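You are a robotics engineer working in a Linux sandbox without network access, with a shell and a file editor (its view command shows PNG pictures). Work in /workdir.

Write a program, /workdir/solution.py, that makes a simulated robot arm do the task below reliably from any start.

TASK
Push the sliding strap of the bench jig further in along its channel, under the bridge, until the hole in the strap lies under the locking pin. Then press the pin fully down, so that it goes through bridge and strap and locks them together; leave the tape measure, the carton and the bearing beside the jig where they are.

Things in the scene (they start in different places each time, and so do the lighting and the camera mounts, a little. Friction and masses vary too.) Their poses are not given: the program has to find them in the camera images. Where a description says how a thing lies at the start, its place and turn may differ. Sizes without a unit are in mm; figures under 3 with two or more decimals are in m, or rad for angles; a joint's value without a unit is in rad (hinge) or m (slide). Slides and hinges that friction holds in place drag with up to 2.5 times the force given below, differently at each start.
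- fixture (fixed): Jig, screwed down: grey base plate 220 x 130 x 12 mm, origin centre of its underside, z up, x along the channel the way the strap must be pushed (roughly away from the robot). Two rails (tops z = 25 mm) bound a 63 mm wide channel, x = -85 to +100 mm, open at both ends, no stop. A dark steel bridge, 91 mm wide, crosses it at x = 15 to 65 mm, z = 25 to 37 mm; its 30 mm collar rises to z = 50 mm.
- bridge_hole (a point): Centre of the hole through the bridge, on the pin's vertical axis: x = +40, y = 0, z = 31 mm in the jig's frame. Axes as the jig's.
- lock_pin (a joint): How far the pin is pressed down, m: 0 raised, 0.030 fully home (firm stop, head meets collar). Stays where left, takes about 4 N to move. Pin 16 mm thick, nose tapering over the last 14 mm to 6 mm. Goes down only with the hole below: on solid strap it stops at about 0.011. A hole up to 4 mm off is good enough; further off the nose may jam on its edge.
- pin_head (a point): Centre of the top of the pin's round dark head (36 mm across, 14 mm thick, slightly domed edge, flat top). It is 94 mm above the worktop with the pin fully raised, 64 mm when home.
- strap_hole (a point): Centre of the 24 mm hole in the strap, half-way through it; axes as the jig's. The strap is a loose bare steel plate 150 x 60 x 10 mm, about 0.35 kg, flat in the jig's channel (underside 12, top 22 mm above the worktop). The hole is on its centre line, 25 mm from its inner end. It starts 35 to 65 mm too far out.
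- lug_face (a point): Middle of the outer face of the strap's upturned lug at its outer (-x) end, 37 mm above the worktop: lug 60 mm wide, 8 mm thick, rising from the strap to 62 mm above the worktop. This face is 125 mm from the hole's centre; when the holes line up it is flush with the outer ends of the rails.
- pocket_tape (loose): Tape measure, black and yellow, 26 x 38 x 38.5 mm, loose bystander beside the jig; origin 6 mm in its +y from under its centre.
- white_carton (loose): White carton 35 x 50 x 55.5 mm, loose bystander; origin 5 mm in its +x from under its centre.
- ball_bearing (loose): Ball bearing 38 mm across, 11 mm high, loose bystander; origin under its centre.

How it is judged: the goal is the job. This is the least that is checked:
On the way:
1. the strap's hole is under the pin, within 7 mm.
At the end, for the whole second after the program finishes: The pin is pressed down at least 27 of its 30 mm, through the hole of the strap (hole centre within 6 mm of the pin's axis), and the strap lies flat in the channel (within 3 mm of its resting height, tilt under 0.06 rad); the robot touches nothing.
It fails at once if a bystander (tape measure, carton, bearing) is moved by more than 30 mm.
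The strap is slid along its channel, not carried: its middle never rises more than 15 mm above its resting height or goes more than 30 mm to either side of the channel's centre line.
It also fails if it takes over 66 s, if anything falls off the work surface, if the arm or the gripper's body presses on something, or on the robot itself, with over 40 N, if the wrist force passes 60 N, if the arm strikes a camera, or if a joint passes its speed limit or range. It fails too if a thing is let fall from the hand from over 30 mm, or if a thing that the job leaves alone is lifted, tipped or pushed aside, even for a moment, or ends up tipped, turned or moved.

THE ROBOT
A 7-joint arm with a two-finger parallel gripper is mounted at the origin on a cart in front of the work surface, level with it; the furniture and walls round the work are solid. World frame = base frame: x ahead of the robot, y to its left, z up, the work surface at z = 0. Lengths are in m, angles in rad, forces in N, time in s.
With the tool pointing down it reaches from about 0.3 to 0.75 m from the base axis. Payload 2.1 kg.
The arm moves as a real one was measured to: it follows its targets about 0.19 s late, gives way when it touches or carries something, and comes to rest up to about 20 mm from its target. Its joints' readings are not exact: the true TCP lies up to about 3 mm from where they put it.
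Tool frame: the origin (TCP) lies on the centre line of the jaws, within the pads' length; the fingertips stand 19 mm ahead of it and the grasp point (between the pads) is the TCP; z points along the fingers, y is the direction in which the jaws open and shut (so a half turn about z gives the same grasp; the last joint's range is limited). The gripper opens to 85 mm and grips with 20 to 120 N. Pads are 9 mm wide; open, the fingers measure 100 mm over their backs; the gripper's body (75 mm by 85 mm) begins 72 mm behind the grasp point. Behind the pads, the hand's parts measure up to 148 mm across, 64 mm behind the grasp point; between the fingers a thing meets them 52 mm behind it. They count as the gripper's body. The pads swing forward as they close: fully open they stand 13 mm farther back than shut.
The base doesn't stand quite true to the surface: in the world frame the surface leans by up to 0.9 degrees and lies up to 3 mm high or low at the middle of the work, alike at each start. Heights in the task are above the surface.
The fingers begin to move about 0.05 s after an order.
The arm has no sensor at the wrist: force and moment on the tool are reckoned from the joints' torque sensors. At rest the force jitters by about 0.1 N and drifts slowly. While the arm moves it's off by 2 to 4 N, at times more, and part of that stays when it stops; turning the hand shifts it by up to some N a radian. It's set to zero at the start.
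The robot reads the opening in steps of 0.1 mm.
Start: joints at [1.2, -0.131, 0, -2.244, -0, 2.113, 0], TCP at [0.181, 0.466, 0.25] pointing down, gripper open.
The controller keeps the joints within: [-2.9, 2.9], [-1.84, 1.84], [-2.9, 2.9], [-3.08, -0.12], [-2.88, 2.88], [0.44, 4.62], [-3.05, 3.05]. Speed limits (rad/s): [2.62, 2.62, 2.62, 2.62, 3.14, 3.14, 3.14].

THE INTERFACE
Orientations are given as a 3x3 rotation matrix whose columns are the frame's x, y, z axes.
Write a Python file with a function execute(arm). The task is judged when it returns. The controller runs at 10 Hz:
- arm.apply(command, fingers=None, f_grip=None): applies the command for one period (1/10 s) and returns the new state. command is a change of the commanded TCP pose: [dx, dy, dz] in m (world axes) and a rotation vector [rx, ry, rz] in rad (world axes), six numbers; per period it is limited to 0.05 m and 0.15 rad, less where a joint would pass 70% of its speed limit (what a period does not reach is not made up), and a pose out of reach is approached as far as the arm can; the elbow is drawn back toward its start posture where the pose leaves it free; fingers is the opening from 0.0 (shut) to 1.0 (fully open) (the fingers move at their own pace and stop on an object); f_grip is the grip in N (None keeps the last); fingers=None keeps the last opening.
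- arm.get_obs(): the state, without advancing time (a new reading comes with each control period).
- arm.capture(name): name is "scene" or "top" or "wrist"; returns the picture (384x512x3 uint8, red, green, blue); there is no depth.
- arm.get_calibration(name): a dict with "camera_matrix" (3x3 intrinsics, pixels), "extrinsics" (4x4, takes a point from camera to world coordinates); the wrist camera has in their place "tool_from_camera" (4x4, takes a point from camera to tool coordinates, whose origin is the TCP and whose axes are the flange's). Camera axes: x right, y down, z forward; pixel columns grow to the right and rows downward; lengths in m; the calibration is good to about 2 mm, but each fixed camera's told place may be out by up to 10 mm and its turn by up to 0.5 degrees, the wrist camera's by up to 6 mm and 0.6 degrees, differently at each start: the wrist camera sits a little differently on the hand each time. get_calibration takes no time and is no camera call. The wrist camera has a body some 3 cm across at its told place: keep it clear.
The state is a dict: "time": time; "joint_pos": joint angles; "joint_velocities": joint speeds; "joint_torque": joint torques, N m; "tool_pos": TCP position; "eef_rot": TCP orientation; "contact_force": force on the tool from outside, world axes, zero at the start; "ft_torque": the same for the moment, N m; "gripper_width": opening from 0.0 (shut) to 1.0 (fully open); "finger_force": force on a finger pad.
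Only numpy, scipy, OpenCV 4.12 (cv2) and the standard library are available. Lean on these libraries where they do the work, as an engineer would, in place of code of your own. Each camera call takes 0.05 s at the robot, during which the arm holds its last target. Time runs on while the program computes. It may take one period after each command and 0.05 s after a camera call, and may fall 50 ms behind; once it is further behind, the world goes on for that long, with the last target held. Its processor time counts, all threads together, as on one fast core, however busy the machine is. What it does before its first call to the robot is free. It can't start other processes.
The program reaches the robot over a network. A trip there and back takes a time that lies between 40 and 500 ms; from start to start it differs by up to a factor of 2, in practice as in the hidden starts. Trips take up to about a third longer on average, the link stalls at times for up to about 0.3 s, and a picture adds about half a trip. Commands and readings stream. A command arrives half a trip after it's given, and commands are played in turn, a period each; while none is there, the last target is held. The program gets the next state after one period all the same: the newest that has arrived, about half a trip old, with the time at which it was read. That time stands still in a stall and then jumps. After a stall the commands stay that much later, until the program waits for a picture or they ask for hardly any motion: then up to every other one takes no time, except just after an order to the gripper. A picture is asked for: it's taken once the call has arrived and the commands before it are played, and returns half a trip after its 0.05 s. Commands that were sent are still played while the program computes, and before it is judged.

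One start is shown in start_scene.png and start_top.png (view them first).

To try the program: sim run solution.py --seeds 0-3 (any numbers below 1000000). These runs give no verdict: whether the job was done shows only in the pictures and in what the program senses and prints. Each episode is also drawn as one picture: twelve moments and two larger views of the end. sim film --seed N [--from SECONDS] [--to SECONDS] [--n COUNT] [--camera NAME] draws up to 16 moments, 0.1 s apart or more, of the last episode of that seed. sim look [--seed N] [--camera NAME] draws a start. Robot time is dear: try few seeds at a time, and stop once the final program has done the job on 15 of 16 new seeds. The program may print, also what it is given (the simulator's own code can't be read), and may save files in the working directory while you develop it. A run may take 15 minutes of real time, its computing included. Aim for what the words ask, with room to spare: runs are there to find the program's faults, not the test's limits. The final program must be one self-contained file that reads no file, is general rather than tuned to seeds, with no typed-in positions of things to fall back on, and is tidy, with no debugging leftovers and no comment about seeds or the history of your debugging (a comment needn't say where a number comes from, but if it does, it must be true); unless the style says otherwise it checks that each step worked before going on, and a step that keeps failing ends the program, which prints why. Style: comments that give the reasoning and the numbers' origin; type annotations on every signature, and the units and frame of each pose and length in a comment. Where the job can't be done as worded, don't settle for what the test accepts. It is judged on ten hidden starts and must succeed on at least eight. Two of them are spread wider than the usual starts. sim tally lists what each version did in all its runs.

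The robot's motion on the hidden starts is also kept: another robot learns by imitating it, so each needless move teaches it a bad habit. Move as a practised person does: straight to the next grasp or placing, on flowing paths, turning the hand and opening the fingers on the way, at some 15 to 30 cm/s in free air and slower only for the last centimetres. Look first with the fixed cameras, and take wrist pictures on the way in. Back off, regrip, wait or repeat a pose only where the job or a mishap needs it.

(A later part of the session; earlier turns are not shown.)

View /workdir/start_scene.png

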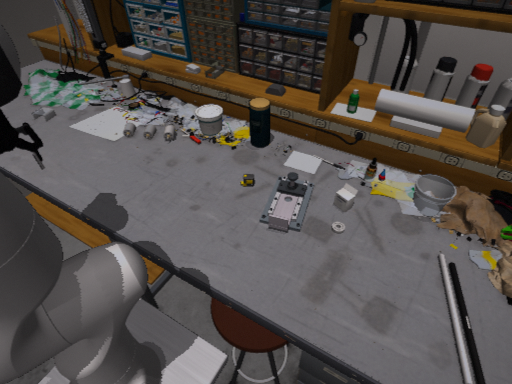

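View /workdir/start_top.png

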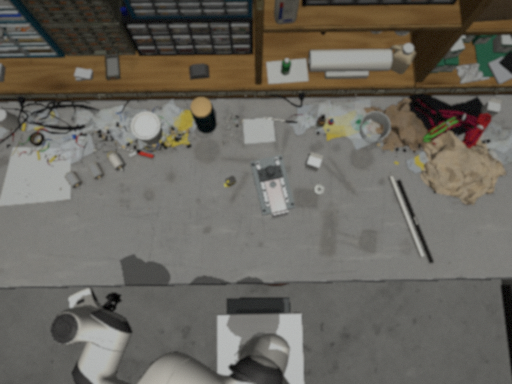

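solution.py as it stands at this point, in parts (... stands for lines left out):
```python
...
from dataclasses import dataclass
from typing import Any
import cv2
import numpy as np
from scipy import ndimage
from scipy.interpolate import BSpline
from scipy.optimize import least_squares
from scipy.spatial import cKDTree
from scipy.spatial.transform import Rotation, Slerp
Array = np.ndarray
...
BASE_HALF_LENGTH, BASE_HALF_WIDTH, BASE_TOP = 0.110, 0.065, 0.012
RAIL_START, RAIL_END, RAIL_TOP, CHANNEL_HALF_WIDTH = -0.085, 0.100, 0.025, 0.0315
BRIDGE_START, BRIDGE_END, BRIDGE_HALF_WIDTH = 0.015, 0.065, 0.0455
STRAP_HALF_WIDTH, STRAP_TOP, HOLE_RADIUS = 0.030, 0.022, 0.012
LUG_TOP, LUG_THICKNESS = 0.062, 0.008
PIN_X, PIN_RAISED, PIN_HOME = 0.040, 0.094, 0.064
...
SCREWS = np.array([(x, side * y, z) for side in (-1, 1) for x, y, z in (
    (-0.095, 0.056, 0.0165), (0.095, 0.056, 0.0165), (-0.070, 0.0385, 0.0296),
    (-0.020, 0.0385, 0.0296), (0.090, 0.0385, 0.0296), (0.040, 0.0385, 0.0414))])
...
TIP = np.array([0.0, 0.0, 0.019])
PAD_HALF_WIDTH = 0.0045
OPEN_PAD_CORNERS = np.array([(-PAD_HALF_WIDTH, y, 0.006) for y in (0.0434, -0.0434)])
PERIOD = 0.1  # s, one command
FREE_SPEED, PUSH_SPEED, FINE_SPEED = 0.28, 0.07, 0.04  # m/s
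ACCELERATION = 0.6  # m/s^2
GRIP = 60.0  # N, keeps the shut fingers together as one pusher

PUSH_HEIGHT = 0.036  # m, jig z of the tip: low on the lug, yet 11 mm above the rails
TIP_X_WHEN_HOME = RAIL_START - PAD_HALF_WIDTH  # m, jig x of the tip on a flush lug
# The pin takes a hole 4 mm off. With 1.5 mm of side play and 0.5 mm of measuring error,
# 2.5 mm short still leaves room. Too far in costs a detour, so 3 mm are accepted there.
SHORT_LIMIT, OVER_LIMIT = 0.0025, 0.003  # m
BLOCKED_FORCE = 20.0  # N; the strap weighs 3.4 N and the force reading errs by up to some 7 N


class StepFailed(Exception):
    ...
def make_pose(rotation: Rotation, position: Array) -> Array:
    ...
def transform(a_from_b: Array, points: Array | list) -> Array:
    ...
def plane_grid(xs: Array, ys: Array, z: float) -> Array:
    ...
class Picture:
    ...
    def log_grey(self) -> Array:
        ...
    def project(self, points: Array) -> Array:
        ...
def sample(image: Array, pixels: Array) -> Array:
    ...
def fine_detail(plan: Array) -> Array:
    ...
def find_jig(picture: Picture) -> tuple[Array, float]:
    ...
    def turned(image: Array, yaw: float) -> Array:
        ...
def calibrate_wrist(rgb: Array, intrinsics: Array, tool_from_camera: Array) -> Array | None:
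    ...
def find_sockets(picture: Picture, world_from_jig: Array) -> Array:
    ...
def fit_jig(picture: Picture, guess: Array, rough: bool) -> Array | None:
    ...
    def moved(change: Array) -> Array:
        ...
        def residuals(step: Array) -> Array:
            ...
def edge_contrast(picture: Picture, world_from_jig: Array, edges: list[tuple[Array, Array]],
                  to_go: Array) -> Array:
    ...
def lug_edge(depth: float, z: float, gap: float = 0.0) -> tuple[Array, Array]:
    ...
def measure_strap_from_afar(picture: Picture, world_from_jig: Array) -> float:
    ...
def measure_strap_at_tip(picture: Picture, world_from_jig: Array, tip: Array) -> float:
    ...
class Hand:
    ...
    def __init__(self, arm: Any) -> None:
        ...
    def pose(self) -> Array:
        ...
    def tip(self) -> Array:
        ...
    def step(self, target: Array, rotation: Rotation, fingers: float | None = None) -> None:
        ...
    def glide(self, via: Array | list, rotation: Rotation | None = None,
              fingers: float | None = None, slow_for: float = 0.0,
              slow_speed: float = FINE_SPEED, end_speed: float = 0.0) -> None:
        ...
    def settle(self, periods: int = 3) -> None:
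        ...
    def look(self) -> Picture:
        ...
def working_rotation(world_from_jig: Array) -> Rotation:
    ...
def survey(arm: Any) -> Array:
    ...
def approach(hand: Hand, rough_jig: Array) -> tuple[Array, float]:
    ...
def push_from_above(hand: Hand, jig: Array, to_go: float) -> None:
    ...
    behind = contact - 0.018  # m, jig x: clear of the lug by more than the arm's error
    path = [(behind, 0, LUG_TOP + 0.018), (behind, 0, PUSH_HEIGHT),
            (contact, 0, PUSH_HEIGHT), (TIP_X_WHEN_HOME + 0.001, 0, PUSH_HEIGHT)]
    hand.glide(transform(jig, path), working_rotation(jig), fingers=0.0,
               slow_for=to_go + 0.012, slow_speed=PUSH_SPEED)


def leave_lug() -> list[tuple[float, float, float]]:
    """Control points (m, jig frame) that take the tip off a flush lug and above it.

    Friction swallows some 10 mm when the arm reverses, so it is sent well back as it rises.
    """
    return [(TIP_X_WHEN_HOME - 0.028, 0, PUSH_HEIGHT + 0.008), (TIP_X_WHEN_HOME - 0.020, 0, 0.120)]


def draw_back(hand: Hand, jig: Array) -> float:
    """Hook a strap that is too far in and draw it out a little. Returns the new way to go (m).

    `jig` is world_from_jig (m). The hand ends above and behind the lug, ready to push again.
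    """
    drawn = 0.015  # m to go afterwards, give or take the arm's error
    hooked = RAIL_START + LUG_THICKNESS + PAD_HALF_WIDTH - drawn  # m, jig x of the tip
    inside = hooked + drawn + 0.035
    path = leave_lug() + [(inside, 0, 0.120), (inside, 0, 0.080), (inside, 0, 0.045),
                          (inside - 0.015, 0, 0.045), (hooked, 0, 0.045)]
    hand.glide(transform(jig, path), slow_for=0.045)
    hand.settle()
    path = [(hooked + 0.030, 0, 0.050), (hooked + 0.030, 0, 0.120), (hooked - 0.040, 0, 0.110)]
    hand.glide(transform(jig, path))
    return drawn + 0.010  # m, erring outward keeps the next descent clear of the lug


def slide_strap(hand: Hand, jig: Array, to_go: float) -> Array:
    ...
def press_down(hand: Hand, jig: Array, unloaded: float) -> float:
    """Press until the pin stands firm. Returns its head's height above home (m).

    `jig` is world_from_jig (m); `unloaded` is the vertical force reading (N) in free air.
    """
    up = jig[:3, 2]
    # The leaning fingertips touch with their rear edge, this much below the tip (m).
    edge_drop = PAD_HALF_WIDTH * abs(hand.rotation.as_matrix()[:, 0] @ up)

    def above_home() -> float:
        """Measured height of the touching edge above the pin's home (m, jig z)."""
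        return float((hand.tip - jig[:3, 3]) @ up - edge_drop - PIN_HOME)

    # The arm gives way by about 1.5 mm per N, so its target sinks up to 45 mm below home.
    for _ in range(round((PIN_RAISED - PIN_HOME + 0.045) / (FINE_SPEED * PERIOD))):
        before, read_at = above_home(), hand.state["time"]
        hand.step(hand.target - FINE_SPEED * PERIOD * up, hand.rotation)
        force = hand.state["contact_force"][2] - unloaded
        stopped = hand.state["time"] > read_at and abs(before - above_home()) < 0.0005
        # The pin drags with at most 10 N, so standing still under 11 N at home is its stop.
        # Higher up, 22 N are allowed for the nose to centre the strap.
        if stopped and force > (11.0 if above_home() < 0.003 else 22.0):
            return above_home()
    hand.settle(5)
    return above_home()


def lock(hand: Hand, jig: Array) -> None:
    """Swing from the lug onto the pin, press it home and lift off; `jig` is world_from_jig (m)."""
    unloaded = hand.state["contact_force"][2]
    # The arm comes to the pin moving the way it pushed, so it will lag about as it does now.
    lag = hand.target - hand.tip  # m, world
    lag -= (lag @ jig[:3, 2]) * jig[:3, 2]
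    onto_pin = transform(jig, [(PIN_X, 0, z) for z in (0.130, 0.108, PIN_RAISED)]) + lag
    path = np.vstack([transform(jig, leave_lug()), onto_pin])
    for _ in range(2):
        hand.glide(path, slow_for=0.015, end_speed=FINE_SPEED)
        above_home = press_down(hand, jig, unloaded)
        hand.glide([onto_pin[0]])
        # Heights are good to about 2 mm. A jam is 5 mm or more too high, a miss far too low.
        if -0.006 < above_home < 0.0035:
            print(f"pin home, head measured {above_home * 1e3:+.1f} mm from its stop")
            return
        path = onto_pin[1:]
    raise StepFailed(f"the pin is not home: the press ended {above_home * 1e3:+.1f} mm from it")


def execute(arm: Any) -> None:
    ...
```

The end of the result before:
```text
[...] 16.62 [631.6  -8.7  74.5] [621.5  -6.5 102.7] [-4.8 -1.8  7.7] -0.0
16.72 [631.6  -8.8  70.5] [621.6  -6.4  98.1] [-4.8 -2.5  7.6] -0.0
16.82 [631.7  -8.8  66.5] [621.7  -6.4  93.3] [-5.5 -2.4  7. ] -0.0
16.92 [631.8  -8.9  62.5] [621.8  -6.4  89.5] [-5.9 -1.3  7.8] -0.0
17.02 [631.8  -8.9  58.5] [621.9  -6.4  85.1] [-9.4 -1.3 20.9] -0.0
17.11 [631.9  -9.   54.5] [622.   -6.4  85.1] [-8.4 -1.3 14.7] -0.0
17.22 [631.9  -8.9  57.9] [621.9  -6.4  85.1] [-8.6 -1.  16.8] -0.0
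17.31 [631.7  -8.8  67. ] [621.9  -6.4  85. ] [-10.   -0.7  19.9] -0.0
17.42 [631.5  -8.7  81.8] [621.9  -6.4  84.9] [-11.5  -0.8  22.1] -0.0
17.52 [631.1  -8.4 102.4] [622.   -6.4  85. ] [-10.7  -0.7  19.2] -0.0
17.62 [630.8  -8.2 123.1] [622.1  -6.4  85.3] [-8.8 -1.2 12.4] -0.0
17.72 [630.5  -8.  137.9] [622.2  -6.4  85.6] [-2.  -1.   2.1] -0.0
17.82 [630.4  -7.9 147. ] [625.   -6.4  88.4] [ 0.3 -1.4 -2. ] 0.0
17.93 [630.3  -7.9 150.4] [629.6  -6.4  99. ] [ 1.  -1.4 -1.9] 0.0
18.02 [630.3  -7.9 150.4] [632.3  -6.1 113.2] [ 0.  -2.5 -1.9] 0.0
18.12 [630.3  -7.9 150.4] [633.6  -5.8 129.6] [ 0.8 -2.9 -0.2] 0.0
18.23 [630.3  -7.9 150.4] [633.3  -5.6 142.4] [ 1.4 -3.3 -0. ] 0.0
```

```bash
cd /workdir; python3 - <<'E'
s=open('solution.py').read()
a=s.index('def leave_lug');b=s.index('def draw_back')
s=s[:a]+s[b:]
s=s.replace("leave_lug()","OFF_LUG")
s=s.replace('''# The pin takes a hole''','''# Control points (m, jig frame) that take the tip off a flush lug and above it. Friction
# swallows some 10 mm when the arm reverses, so the tip is sent well back as it rises.
OFF_LUG = [(TIP_X_WHEN_HOME - 0.028, 0, PUSH_HEIGHT + 0.008), (TIP_X_WHEN_HOME - 0.020, 0, 0.120)]
# The pin takes a hole''')
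s=s.replace('''OFF_LUG + [(inside, 0, 0.120), (inside, 0, 0.080), (inside, 0, 0.045),
                          (inside''','''OFF_LUG + [(inside, 0, 0.120), (inside, 0, 0.080), (inside, 0, 0.045),
                      (inside''')
s=s.replace("    inside = hooked + drawn + 0.035\n","    inside = hooked + drawn + 0.035  # m, jig x: comes down between the lug and the bridge\n")
s=s.replace("# The arm gives way by about 1.5 mm per N, so","# The arm gives way by 1 to 1.5 mm per N, so")
s=s.replace('''    onto_pin = transform''','''    # Points in m, world: over the pin, then straight down onto its raised head.
    onto_pin = transform''')
open('solution.py','w').write(s)
E
awk 'length>100' solution.py; sed -n '/^# -* the job/,$p' solution.py; sim run solution.py --seeds 200-207
```

```text
# ---------------------------------------------------------------- the job

def survey(arm: Any) -> Array:
    """Rough world_from_jig (m). The scene camera is asked only if the top one is unsure."""
    matches = []
    for name in ("top", "scene"):
        camera = arm.get_calibration(name)
        picture = Picture(arm.capture(name), camera["camera_matrix"], camera["extrinsics"])
        jig, score = find_jig(picture)
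        if score > 0.45:  # in top pictures the jig scores over 0.5, anything else under 0.4
            return jig
        matches.append((score, jig))
    score, jig = max(matches, key=lambda match: match[0])
    if score < 0.3:
        raise StepFailed("the fixed cameras do not show the jig")
    return jig


def approach(hand: Hand, rough_jig: Array) -> tuple[Array, float]:
    """Fly in above the lug and look. Returns world_from_jig (m) and the way to go (m)."""
    # From here (m, jig frame) the camera sees lug, hole and bridge between the open fingers.
    view = transform(rough_jig, [-0.150, 0, 0.135])
    # The path bows outward at the mean radius of its ends, to stay clear of the base.
    bow = (hand.target + view) / 2
    bow[:2] *= (np.hypot(*hand.target[:2]) + np.hypot(*view[:2])) / 2 / np.hypot(*bow[:2])
    hand.glide([bow, view], working_rotation(rough_jig))
    for first_try in (True, False):
        if not first_try:  # a higher view shows more screws, and the pads against other ground
            hand.glide([transform(rough_jig, [-0.110, 0, 0.175])])
        picture = hand.look()
        jig = fit_jig(picture, rough_jig, rough=True)
        if jig is not None and (hand.calibrated or not first_try):
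            return jig, measure_strap_from_afar(picture, jig)
    raise StepFailed("the wrist camera does not show the jig where the fixed camera put it")


def push_from_above(hand: Hand, jig: Array, to_go: float) -> None:
    """Come down behind the lug, shutting the fingers, and push on without a stop.

    `jig` is world_from_jig (m) and to_go is in m. Joint friction was measured to stop the arm
    1 to 6 mm behind its target here. Aiming only 1 mm past home leaves the strap home or a
    little short, which is the side that is easy to correct.
    """
    contact = TIP_X_WHEN_HOME - to_go
    behind = contact - 0.018  # m, jig x: clear of the lug by more than the arm's error
    path = [(behind, 0, LUG_TOP + 0.018), (behind, 0, PUSH_HEIGHT),
            (contact, 0, PUSH_HEIGHT), (TIP_X_WHEN_HOME + 0.001, 0, PUSH_HEIGHT)]
    hand.glide(transform(jig, path), working_rotation(jig), fingers=0.0,
               slow_for=to_go + 0.012, slow_speed=PUSH_SPEED)


def draw_back(hand: Hand, jig: Array) -> float:
    """Hook a strap that is too far in and draw it out a little. Returns the new way to go (m).

    `jig` is world_from_jig (m). The hand ends above and behind the lug, ready to push again.
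    """
    drawn = 0.015  # m to go afterwards, give or take the arm's error
    hooked = RAIL_START + LUG_THICKNESS + PAD_HALF_WIDTH - drawn  # m, jig x of the tip
    inside = hooked + drawn + 0.035  # m, jig x: comes down between the lug and the bridge
    path = OFF_LUG + [(inside, 0, 0.120), (inside, 0, 0.080), (inside, 0, 0.045),
                      (inside - 0.015, 0, 0.045), (hooked, 0, 0.045)]
    hand.glide(transform(jig, path), slow_for=0.045)
    hand.settle()
    path = [(hooked + 0.030, 0, 0.050), (hooked + 0.030, 0, 0.120), (hooked - 0.040, 0, 0.110)]
    hand.glide(transform(jig, path))
    return drawn + 0.010  # m, erring outward keeps the next descent clear of the lug


def slide_strap(hand: Hand, jig: Array, to_go: float) -> Array:
    """Bring the hole under the pin, from to_go (m) away. Returns a refined world_from_jig (m)."""
    push_from_above(hand, jig, to_go)
    for _ in range(6):
        picture = hand.look()
        if np.linalg.norm(hand.state["contact_force"]) > BLOCKED_FORCE:
            break
        refined = fit_jig(picture, jig, rough=False)
        if refined is not None:  # otherwise the earlier fit, good to about 2 mm, stands
            jig = refined
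        to_go = measure_strap_at_tip(picture, jig, hand.tip)
        if -OVER_LIMIT <= to_go <= SHORT_LIMIT:
            print(f"strap in place, {to_go * 1e3:+.1f} mm to go")
            return jig
        if to_go > 0:
            # Friction is already taken up in this direction, so the arm follows one to one.
            hand.glide([hand.target + to_go * jig[:3, 0]], slow_for=to_go)
        else:
            push_from_above(hand, jig, draw_back(hand, jig))
    hand.glide(transform(jig, OFF_LUG))
    raise StepFailed(f"the strap does not slide into place (last seen {to_go * 1e3:+.1f} mm to go)")


def press_down(hand: Hand, jig: Array, unloaded: float) -> float:
    """Press until the pin stands firm. Returns its head's height above home (m).

    `jig` is world_from_jig (m); `unloaded` is the vertical force reading (N) in free air.
    """
    up = jig[:3, 2]
    # The leaning fingertips touch with their rear edge, this much below the tip (m).
    edge_drop = PAD_HALF_WIDTH * abs(hand.rotation.as_matrix()[:, 0] @ up)

    def above_home() -> float:
        """Measured height of the touching edge above the pin's home (m, jig z)."""
        return float((hand.tip - jig[:3, 3]) @ up - edge_drop - PIN_HOME)

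    # The arm gives way by 1 to 1.5 mm per N, so its target sinks up to 45 mm below home.
    for _ in range(round((PIN_RAISED - PIN_HOME + 0.045) / (FINE_SPEED * PERIOD))):
        before, read_at = above_home(), hand.state["time"]
        hand.step(hand.target - FINE_SPEED * PERIOD * up, hand.rotation)
        force = hand.state["contact_force"][2] - unloaded
        stopped = hand.state["time"] > read_at and abs(before - above_home()) < 0.0005
        # The pin drags with at most 10 N, so standing still under 11 N at home is its stop.
        # Higher up, 22 N are allowed for the nose to centre the strap.
        if stopped and force > (11.0 if above_home() < 0.003 else 22.0):
            return above_home()
    hand.settle(5)
    return above_home()


def lock(hand: Hand, jig: Array) -> None:
    """Swing from the lug onto the pin, press it home and lift off; `jig` is world_from_jig (m)."""
    unloaded = hand.state["contact_force"][2]
    # The arm comes to the pin moving the way it pushed, so it will lag about as it does now.
    lag = hand.target - hand.tip  # m, world
    lag -= (lag @ jig[:3, 2]) * jig[:3, 2]
    # Points in m, world: over the pin, then straight down onto its raised head.
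    onto_pin = transform(jig, [(PIN_X, 0, z) for z in (0.130, 0.108, PIN_RAISED)]) + lag
    path = np.vstack([transform(jig, OFF_LUG), onto_pin])
    for _ in range(2):
        hand.glide(path, slow_for=0.015, end_speed=FINE_SPEED)
        above_home = press_down(hand, jig, unloaded)
        hand.glide([onto_pin[0]])
        # Heights are good to about 2 mm. A jam is 5 mm or more too high, a miss far too low.
        if -0.006 < above_home < 0.0035:
            print(f"pin home, head measured {above_home * 1e3:+.1f} mm from its stop")
            return
        path = onto_pin[1:]
    raise StepFailed(f"the pin is not home: the press ended {above_home * 1e3:+.1f} mm from it")


def execute(arm: Any) -> None:
    """Do the job, or print why it could not be done."""
    hand = Hand(arm)
    try:
        jig, to_go = approach(hand, survey(arm))
        lock(hand, slide_strap(hand, jig, to_go))
    except StepFailed as reason:
        print(f"stopped: {reason}")
    hand.settle()  # the arm is clear of the jig and at rest when the job is handed over
seed 200: ran (12.27 s, 0.07 s of it while the program computed)
  peaks (forces smoothed over 0.04 s; joint_speed as a share of its limit): {'wrist_N': 26.84, 'joint_speed': 0.27}
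  printed:
    strap in place, +0.6 mm to go
    pin home, head measured +0.2 mm from its stop
seed 201: ran (12.59 s, 0.07 s of it while the program computed)
  peaks (forces smoothed over 0.04 s; joint_speed as a share of its limit): {'wrist_N': 20.62, 'joint_speed': 0.34}
  printed:
    strap in place, +0.4 mm to go
    pin home, head measured +0.2 mm from its stop
seed 202: ran (12.94 s, 0.06 s of it while the program computed)
  peaks (forces smoothed over 0.04 s; joint_speed as a share of its limit): {'wrist_N': 25.19, 'joint_speed': 0.31}
  printed:
    strap in place, +1.0 mm to go
    pin home, head measured -0.3 mm from its stop
seed 203: ran (12.02 s, 0.07 s of it while the program computed)
  peaks (forces smoothed over 0.04 s; joint_speed as a share of its limit): {'wrist_N': 22.42, 'joint_speed': 0.28}
  printed:
    strap in place, +0.1 mm to go
    pin home, head measured +1.0 mm from its stop
seed 204: ran (13.07 s, 0.12 s of it while the program computed)
  peaks (forces smoothed over 0.04 s; joint_speed as a share of its limit): {'wrist_N': 24.66, 'joint_speed': 0.34}
  printed:
    strap in place, +1.1 mm to go
    pin home, head measured -1.1 mm from its stop
seed 205: ran (12.58 s, 0.07 s of it while the program computed)
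  peaks (forces smoothed over 0.04 s; joint_speed as a share of its limit): {'wrist_N': 23.55, 'joint_speed': 0.31}
  printed:
    strap in place, +0.2 mm to go
    pin home, head measured -0.6 mm from its stop
seed 206: ran (12.24 s, 0.07 s of it while the program computed)
  peaks (forces smoothed over 0.04 s; joint_speed as a share of its limit): {'wrist_N': 24.61, 'joint_speed': 0.32}
  printed:
    strap in place, +0.5 mm to go
    pin home, head measured -0.4 mm from its stop
seed 207: ran (12.9 s, 0.07 s of it while the program computed)
  peaks (forces smoothed over 0.04 s; joint_speed as a share of its limit): {'wrist_N': 23.91, 'joint_speed': 0.32}
  printed:
    strap in place, +0.4 mm to go
    pin home, head measured -0.0 mm from its stop
seed 200 drawn, picture: /workdir/pics/film_21_200.png
seed 201 drawn, picture: /workdir/pics/film_21_201.png
seed 202 drawn, picture: /workdir/pics/film_21_202.png
seed 203 drawn, picture: /workdir/pics/film_21_203.png
seed 204 drawn, picture: /workdir/pics/film_21_204.png
seed 205 drawn, picture: /workdir/pics/film_21_205.png
seed 206 drawn, picture: /workdir/pics/film_21_206.png
seed 207 drawn, picture: /workdir/pics/film_21_207.png
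8 run
```

```bash
cd /workdir; cat > ends.py <<'E'
import cv2,numpy as np,glob,sys
T=[]
for s in range(int(sys.argv[1]),int(sys.argv[1])+8):
    im=cv2.imread(glob.glob(f'pics/film_*_{s}.png')[0])
    w=im[675:1035,60:480];sc=cv2.resize(im[450:675,900:1200][50:200,90:240],(360,360),interpolation=cv2.INTER_CUBIC)
    t=np.hstack([w,sc]);cv2.putText(t,str(s),(5,350),0,.8,(0,255,255),2);T.append(t)
cv2.imwrite('t.png',np.vstack([np.hstack(T[i:i+2]) for i in range(0,8,2)]))
E
python3 ends.py 200; sim film --seed 204 --from 4 --to 12 --n 16 --camera wrist
```

View /workdir/t.png

```text
picture: /workdir/pics/part_0_204.png
```

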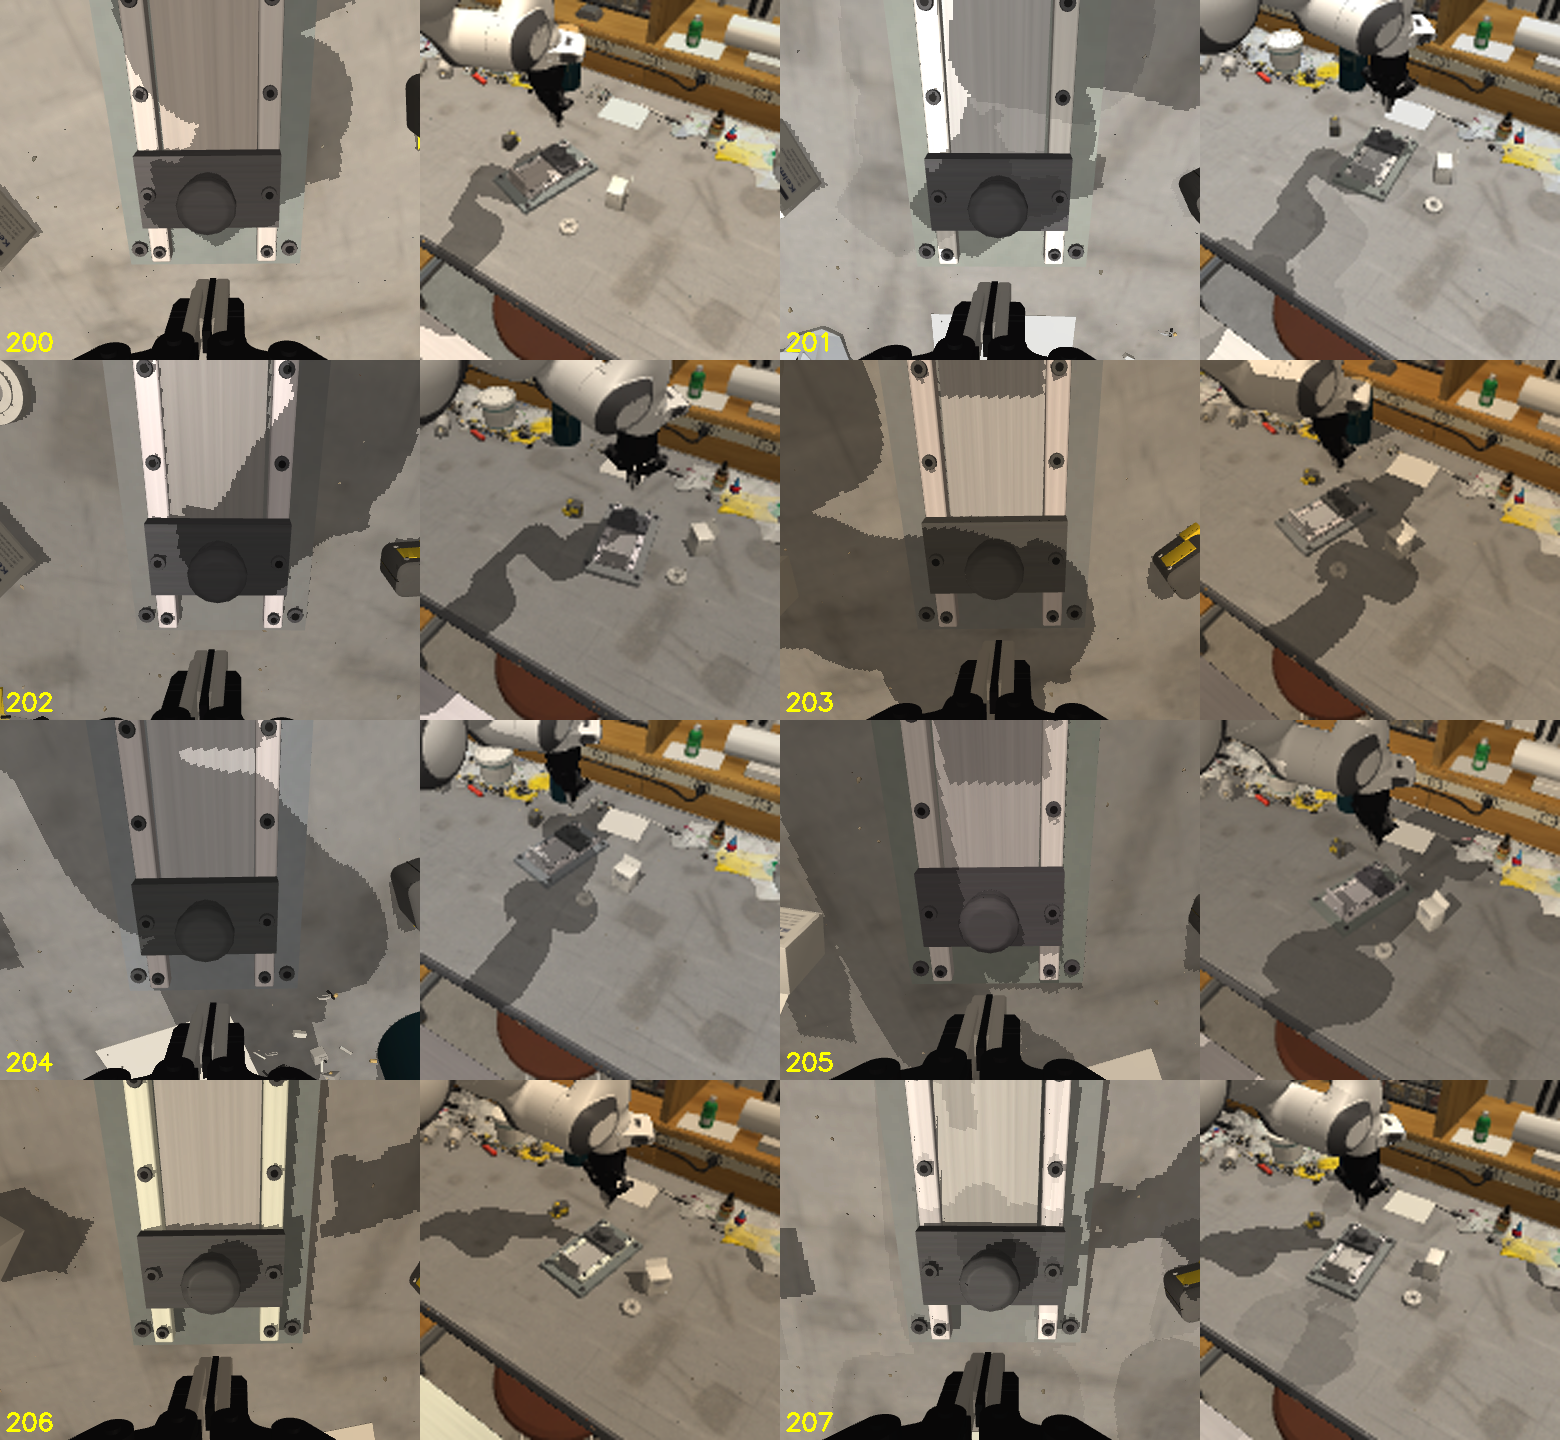

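View /workdir/pics/part_0_204.png

```bash
cd /workdir; sim run solution.py --seeds 208-215 | grep -v drawn; python3 ends.py 208; sim tally
```

View /workdir/t.png

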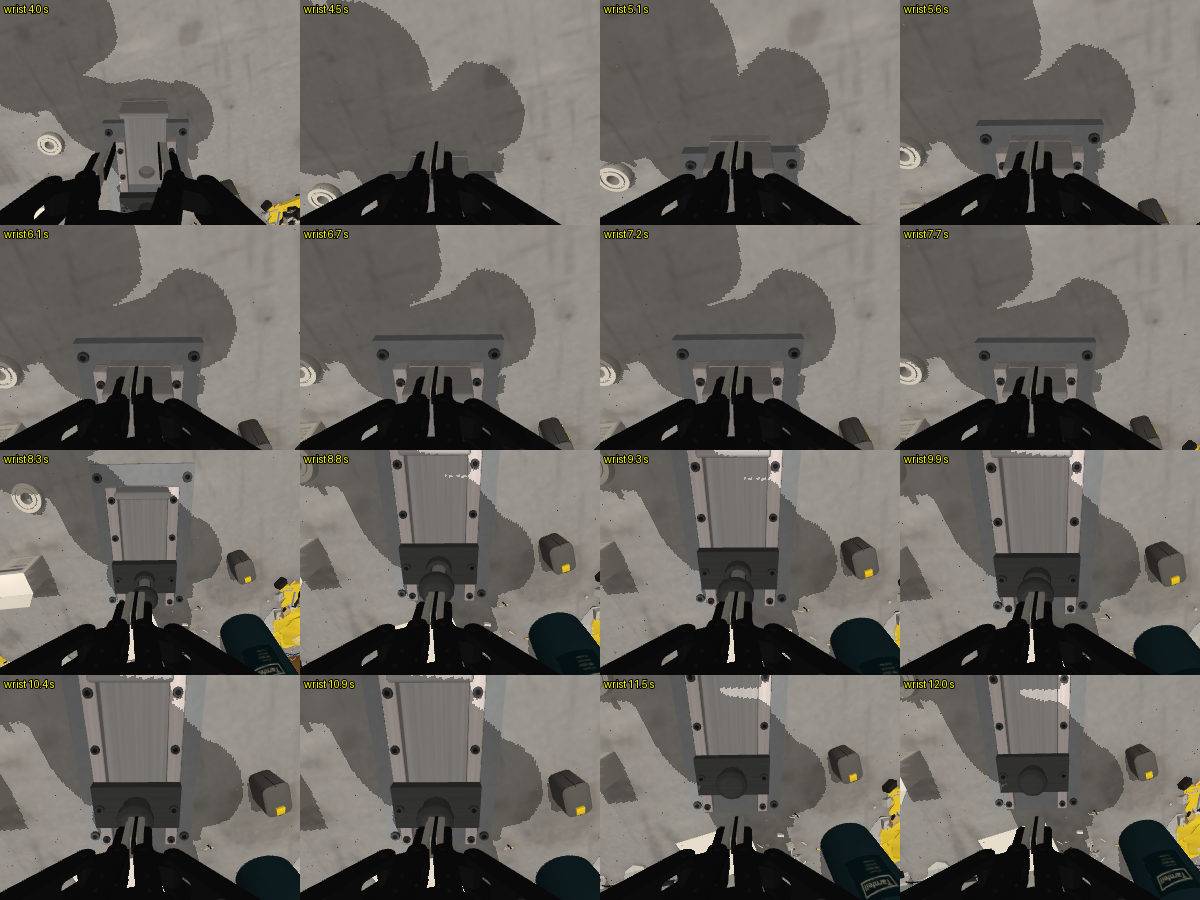

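```text
seed 208: ran (12.52 s, 0.08 s of it while the program computed)
  peaks (forces smoothed over 0.04 s; joint_speed as a share of its limit): {'wrist_N': 29.58, 'joint_speed': 0.31}
  printed:
    strap in place, -0.1 mm to go
    pin home, head measured -0.2 mm from its stop
seed 209: ran (13.08 s, 0.07 s of it while the program computed)
  peaks (forces smoothed over 0.04 s; joint_speed as a share of its limit): {'wrist_N': 21.94, 'joint_speed': 0.27}
  printed:
    strap in place, +0.9 mm to go
    pin home, head measured +0.2 mm from its stop
seed 210: ran (12.97 s, 0.07 s of it while the program computed)
  peaks (forces smoothed over 0.04 s; joint_speed as a share of its limit): {'wrist_N': 20.96, 'joint_speed': 0.34}
  printed:
    strap in place, +0.3 mm to go
    pin home, head measured +0.4 mm from its stop
seed 211: ran (12.91 s, 0.07 s of it while the program computed)
  peaks (forces smoothed over 0.04 s; joint_speed as a share of its limit): {'wrist_N': 27.1, 'joint_speed': 0.3}
  printed:
    strap in place, +0.3 mm to go
    pin home, head measured +0.1 mm from its stop
seed 212: ran (12.84 s, 0.07 s of it while the program computed)
  peaks (forces smoothed over 0.04 s; joint_speed as a share of its limit): {'wrist_N': 27.11, 'joint_speed': 0.42}
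  printed:
    strap in place, +1.9 mm to go
    pin home, head measured -1.3 mm from its stop
seed 213: ran (12.0 s, 0.06 s of it while the program computed)
  peaks (forces smoothed over 0.04 s; joint_speed as a share of its limit): {'wrist_N': 23.06, 'joint_speed': 0.31}
  printed:
    strap in place, +0.7 mm to go
    pin home, head measured +0.4 mm from its stop
seed 214: ran (13.17 s, 0.07 s of it while the program computed)
  peaks (forces smoothed over 0.04 s; joint_speed as a share of its limit): {'wrist_N': 27.48, 'joint_speed': 0.36}
  printed:
    strap in place, +0.7 mm to go
    pin home, head measured -0.6 mm from its stop
seed 215: ran (12.19 s, 0.07 s of it while the program computed)
  peaks (forces smoothed over 0.04 s; joint_speed as a share of its limit): {'wrist_N': 28.48, 'joint_speed': 0.39}
  printed:
    strap in place, +0.0 mm to go
    pin home, head measured +0.5 mm from its stop
8 run
version 1, probe0.py: 2 runs, on seeds 0-1; peak wrist force 0 N, highest fall 0 mm, largest shift of a thing to be left alone 0 mm
version 2, probe1.py: 1 runs, on seeds 1; peak wrist force 1 N, highest fall 0 mm, largest shift of a thing to be left alone 0 mm
version 3, dev.py: 1 runs, on seeds 1; peak wrist force 20 N, highest fall 0 mm, largest shift of a thing to be left alone 0 mm
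version 4, dev.py: 4 runs, on seeds 2,18,20,25; peak wrist force 21 N, highest fall 0 mm, largest shift of a thing to be left alone 0 mm
version 5, dev.py: 4 runs, on seeds 23,25,94,97; peak wrist force 30 N, highest fall 0 mm, largest shift of a thing to be left alone 0 mm
version 6, dev_over.py: 1 runs, on seeds 3; peak wrist force 25 N, highest fall 0 mm, largest shift of a thing to be left alone 0 mm
version 7, solution.py as it stands: 16 runs, on seeds 200-215; peak wrist force 30 N, highest fall 0 mm, largest shift of a thing to be left alone 0 mm
```

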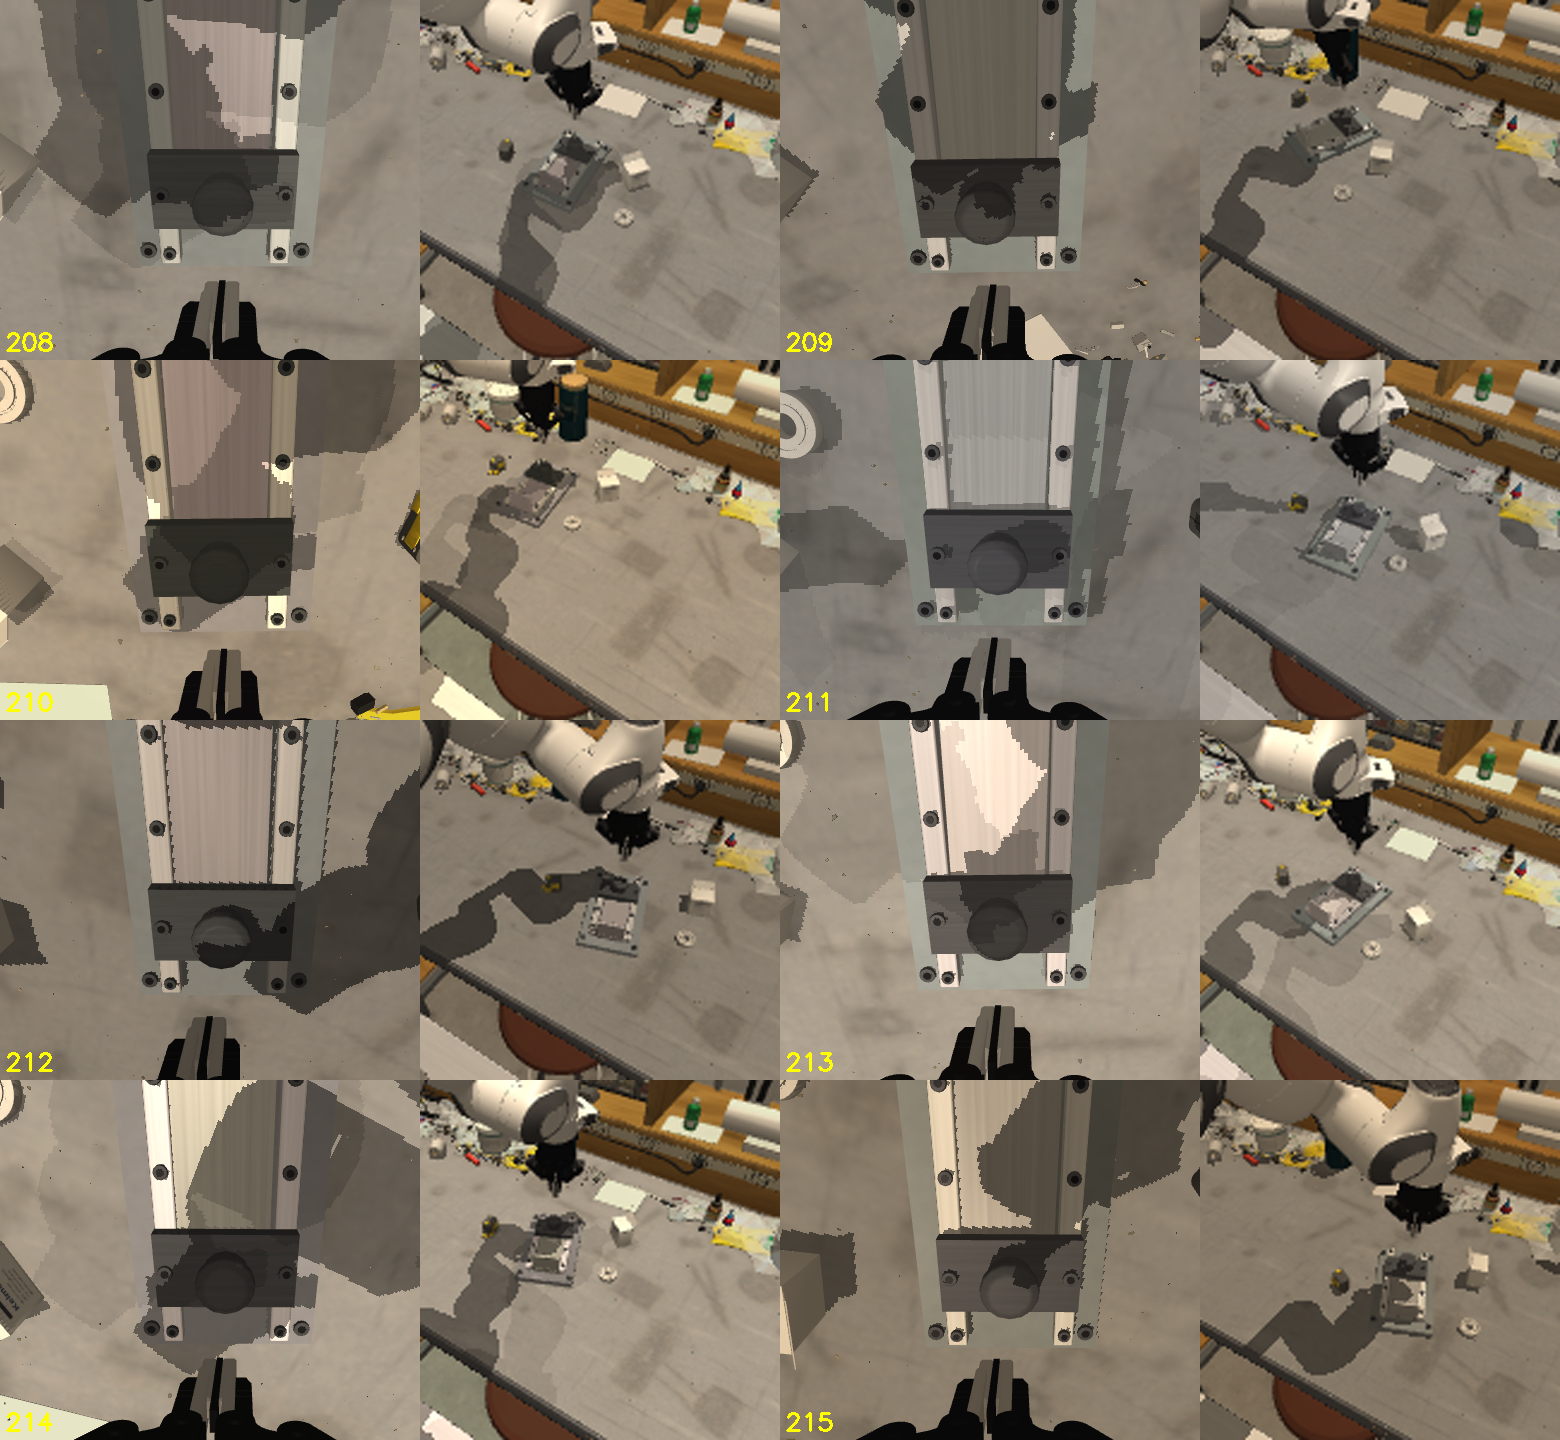

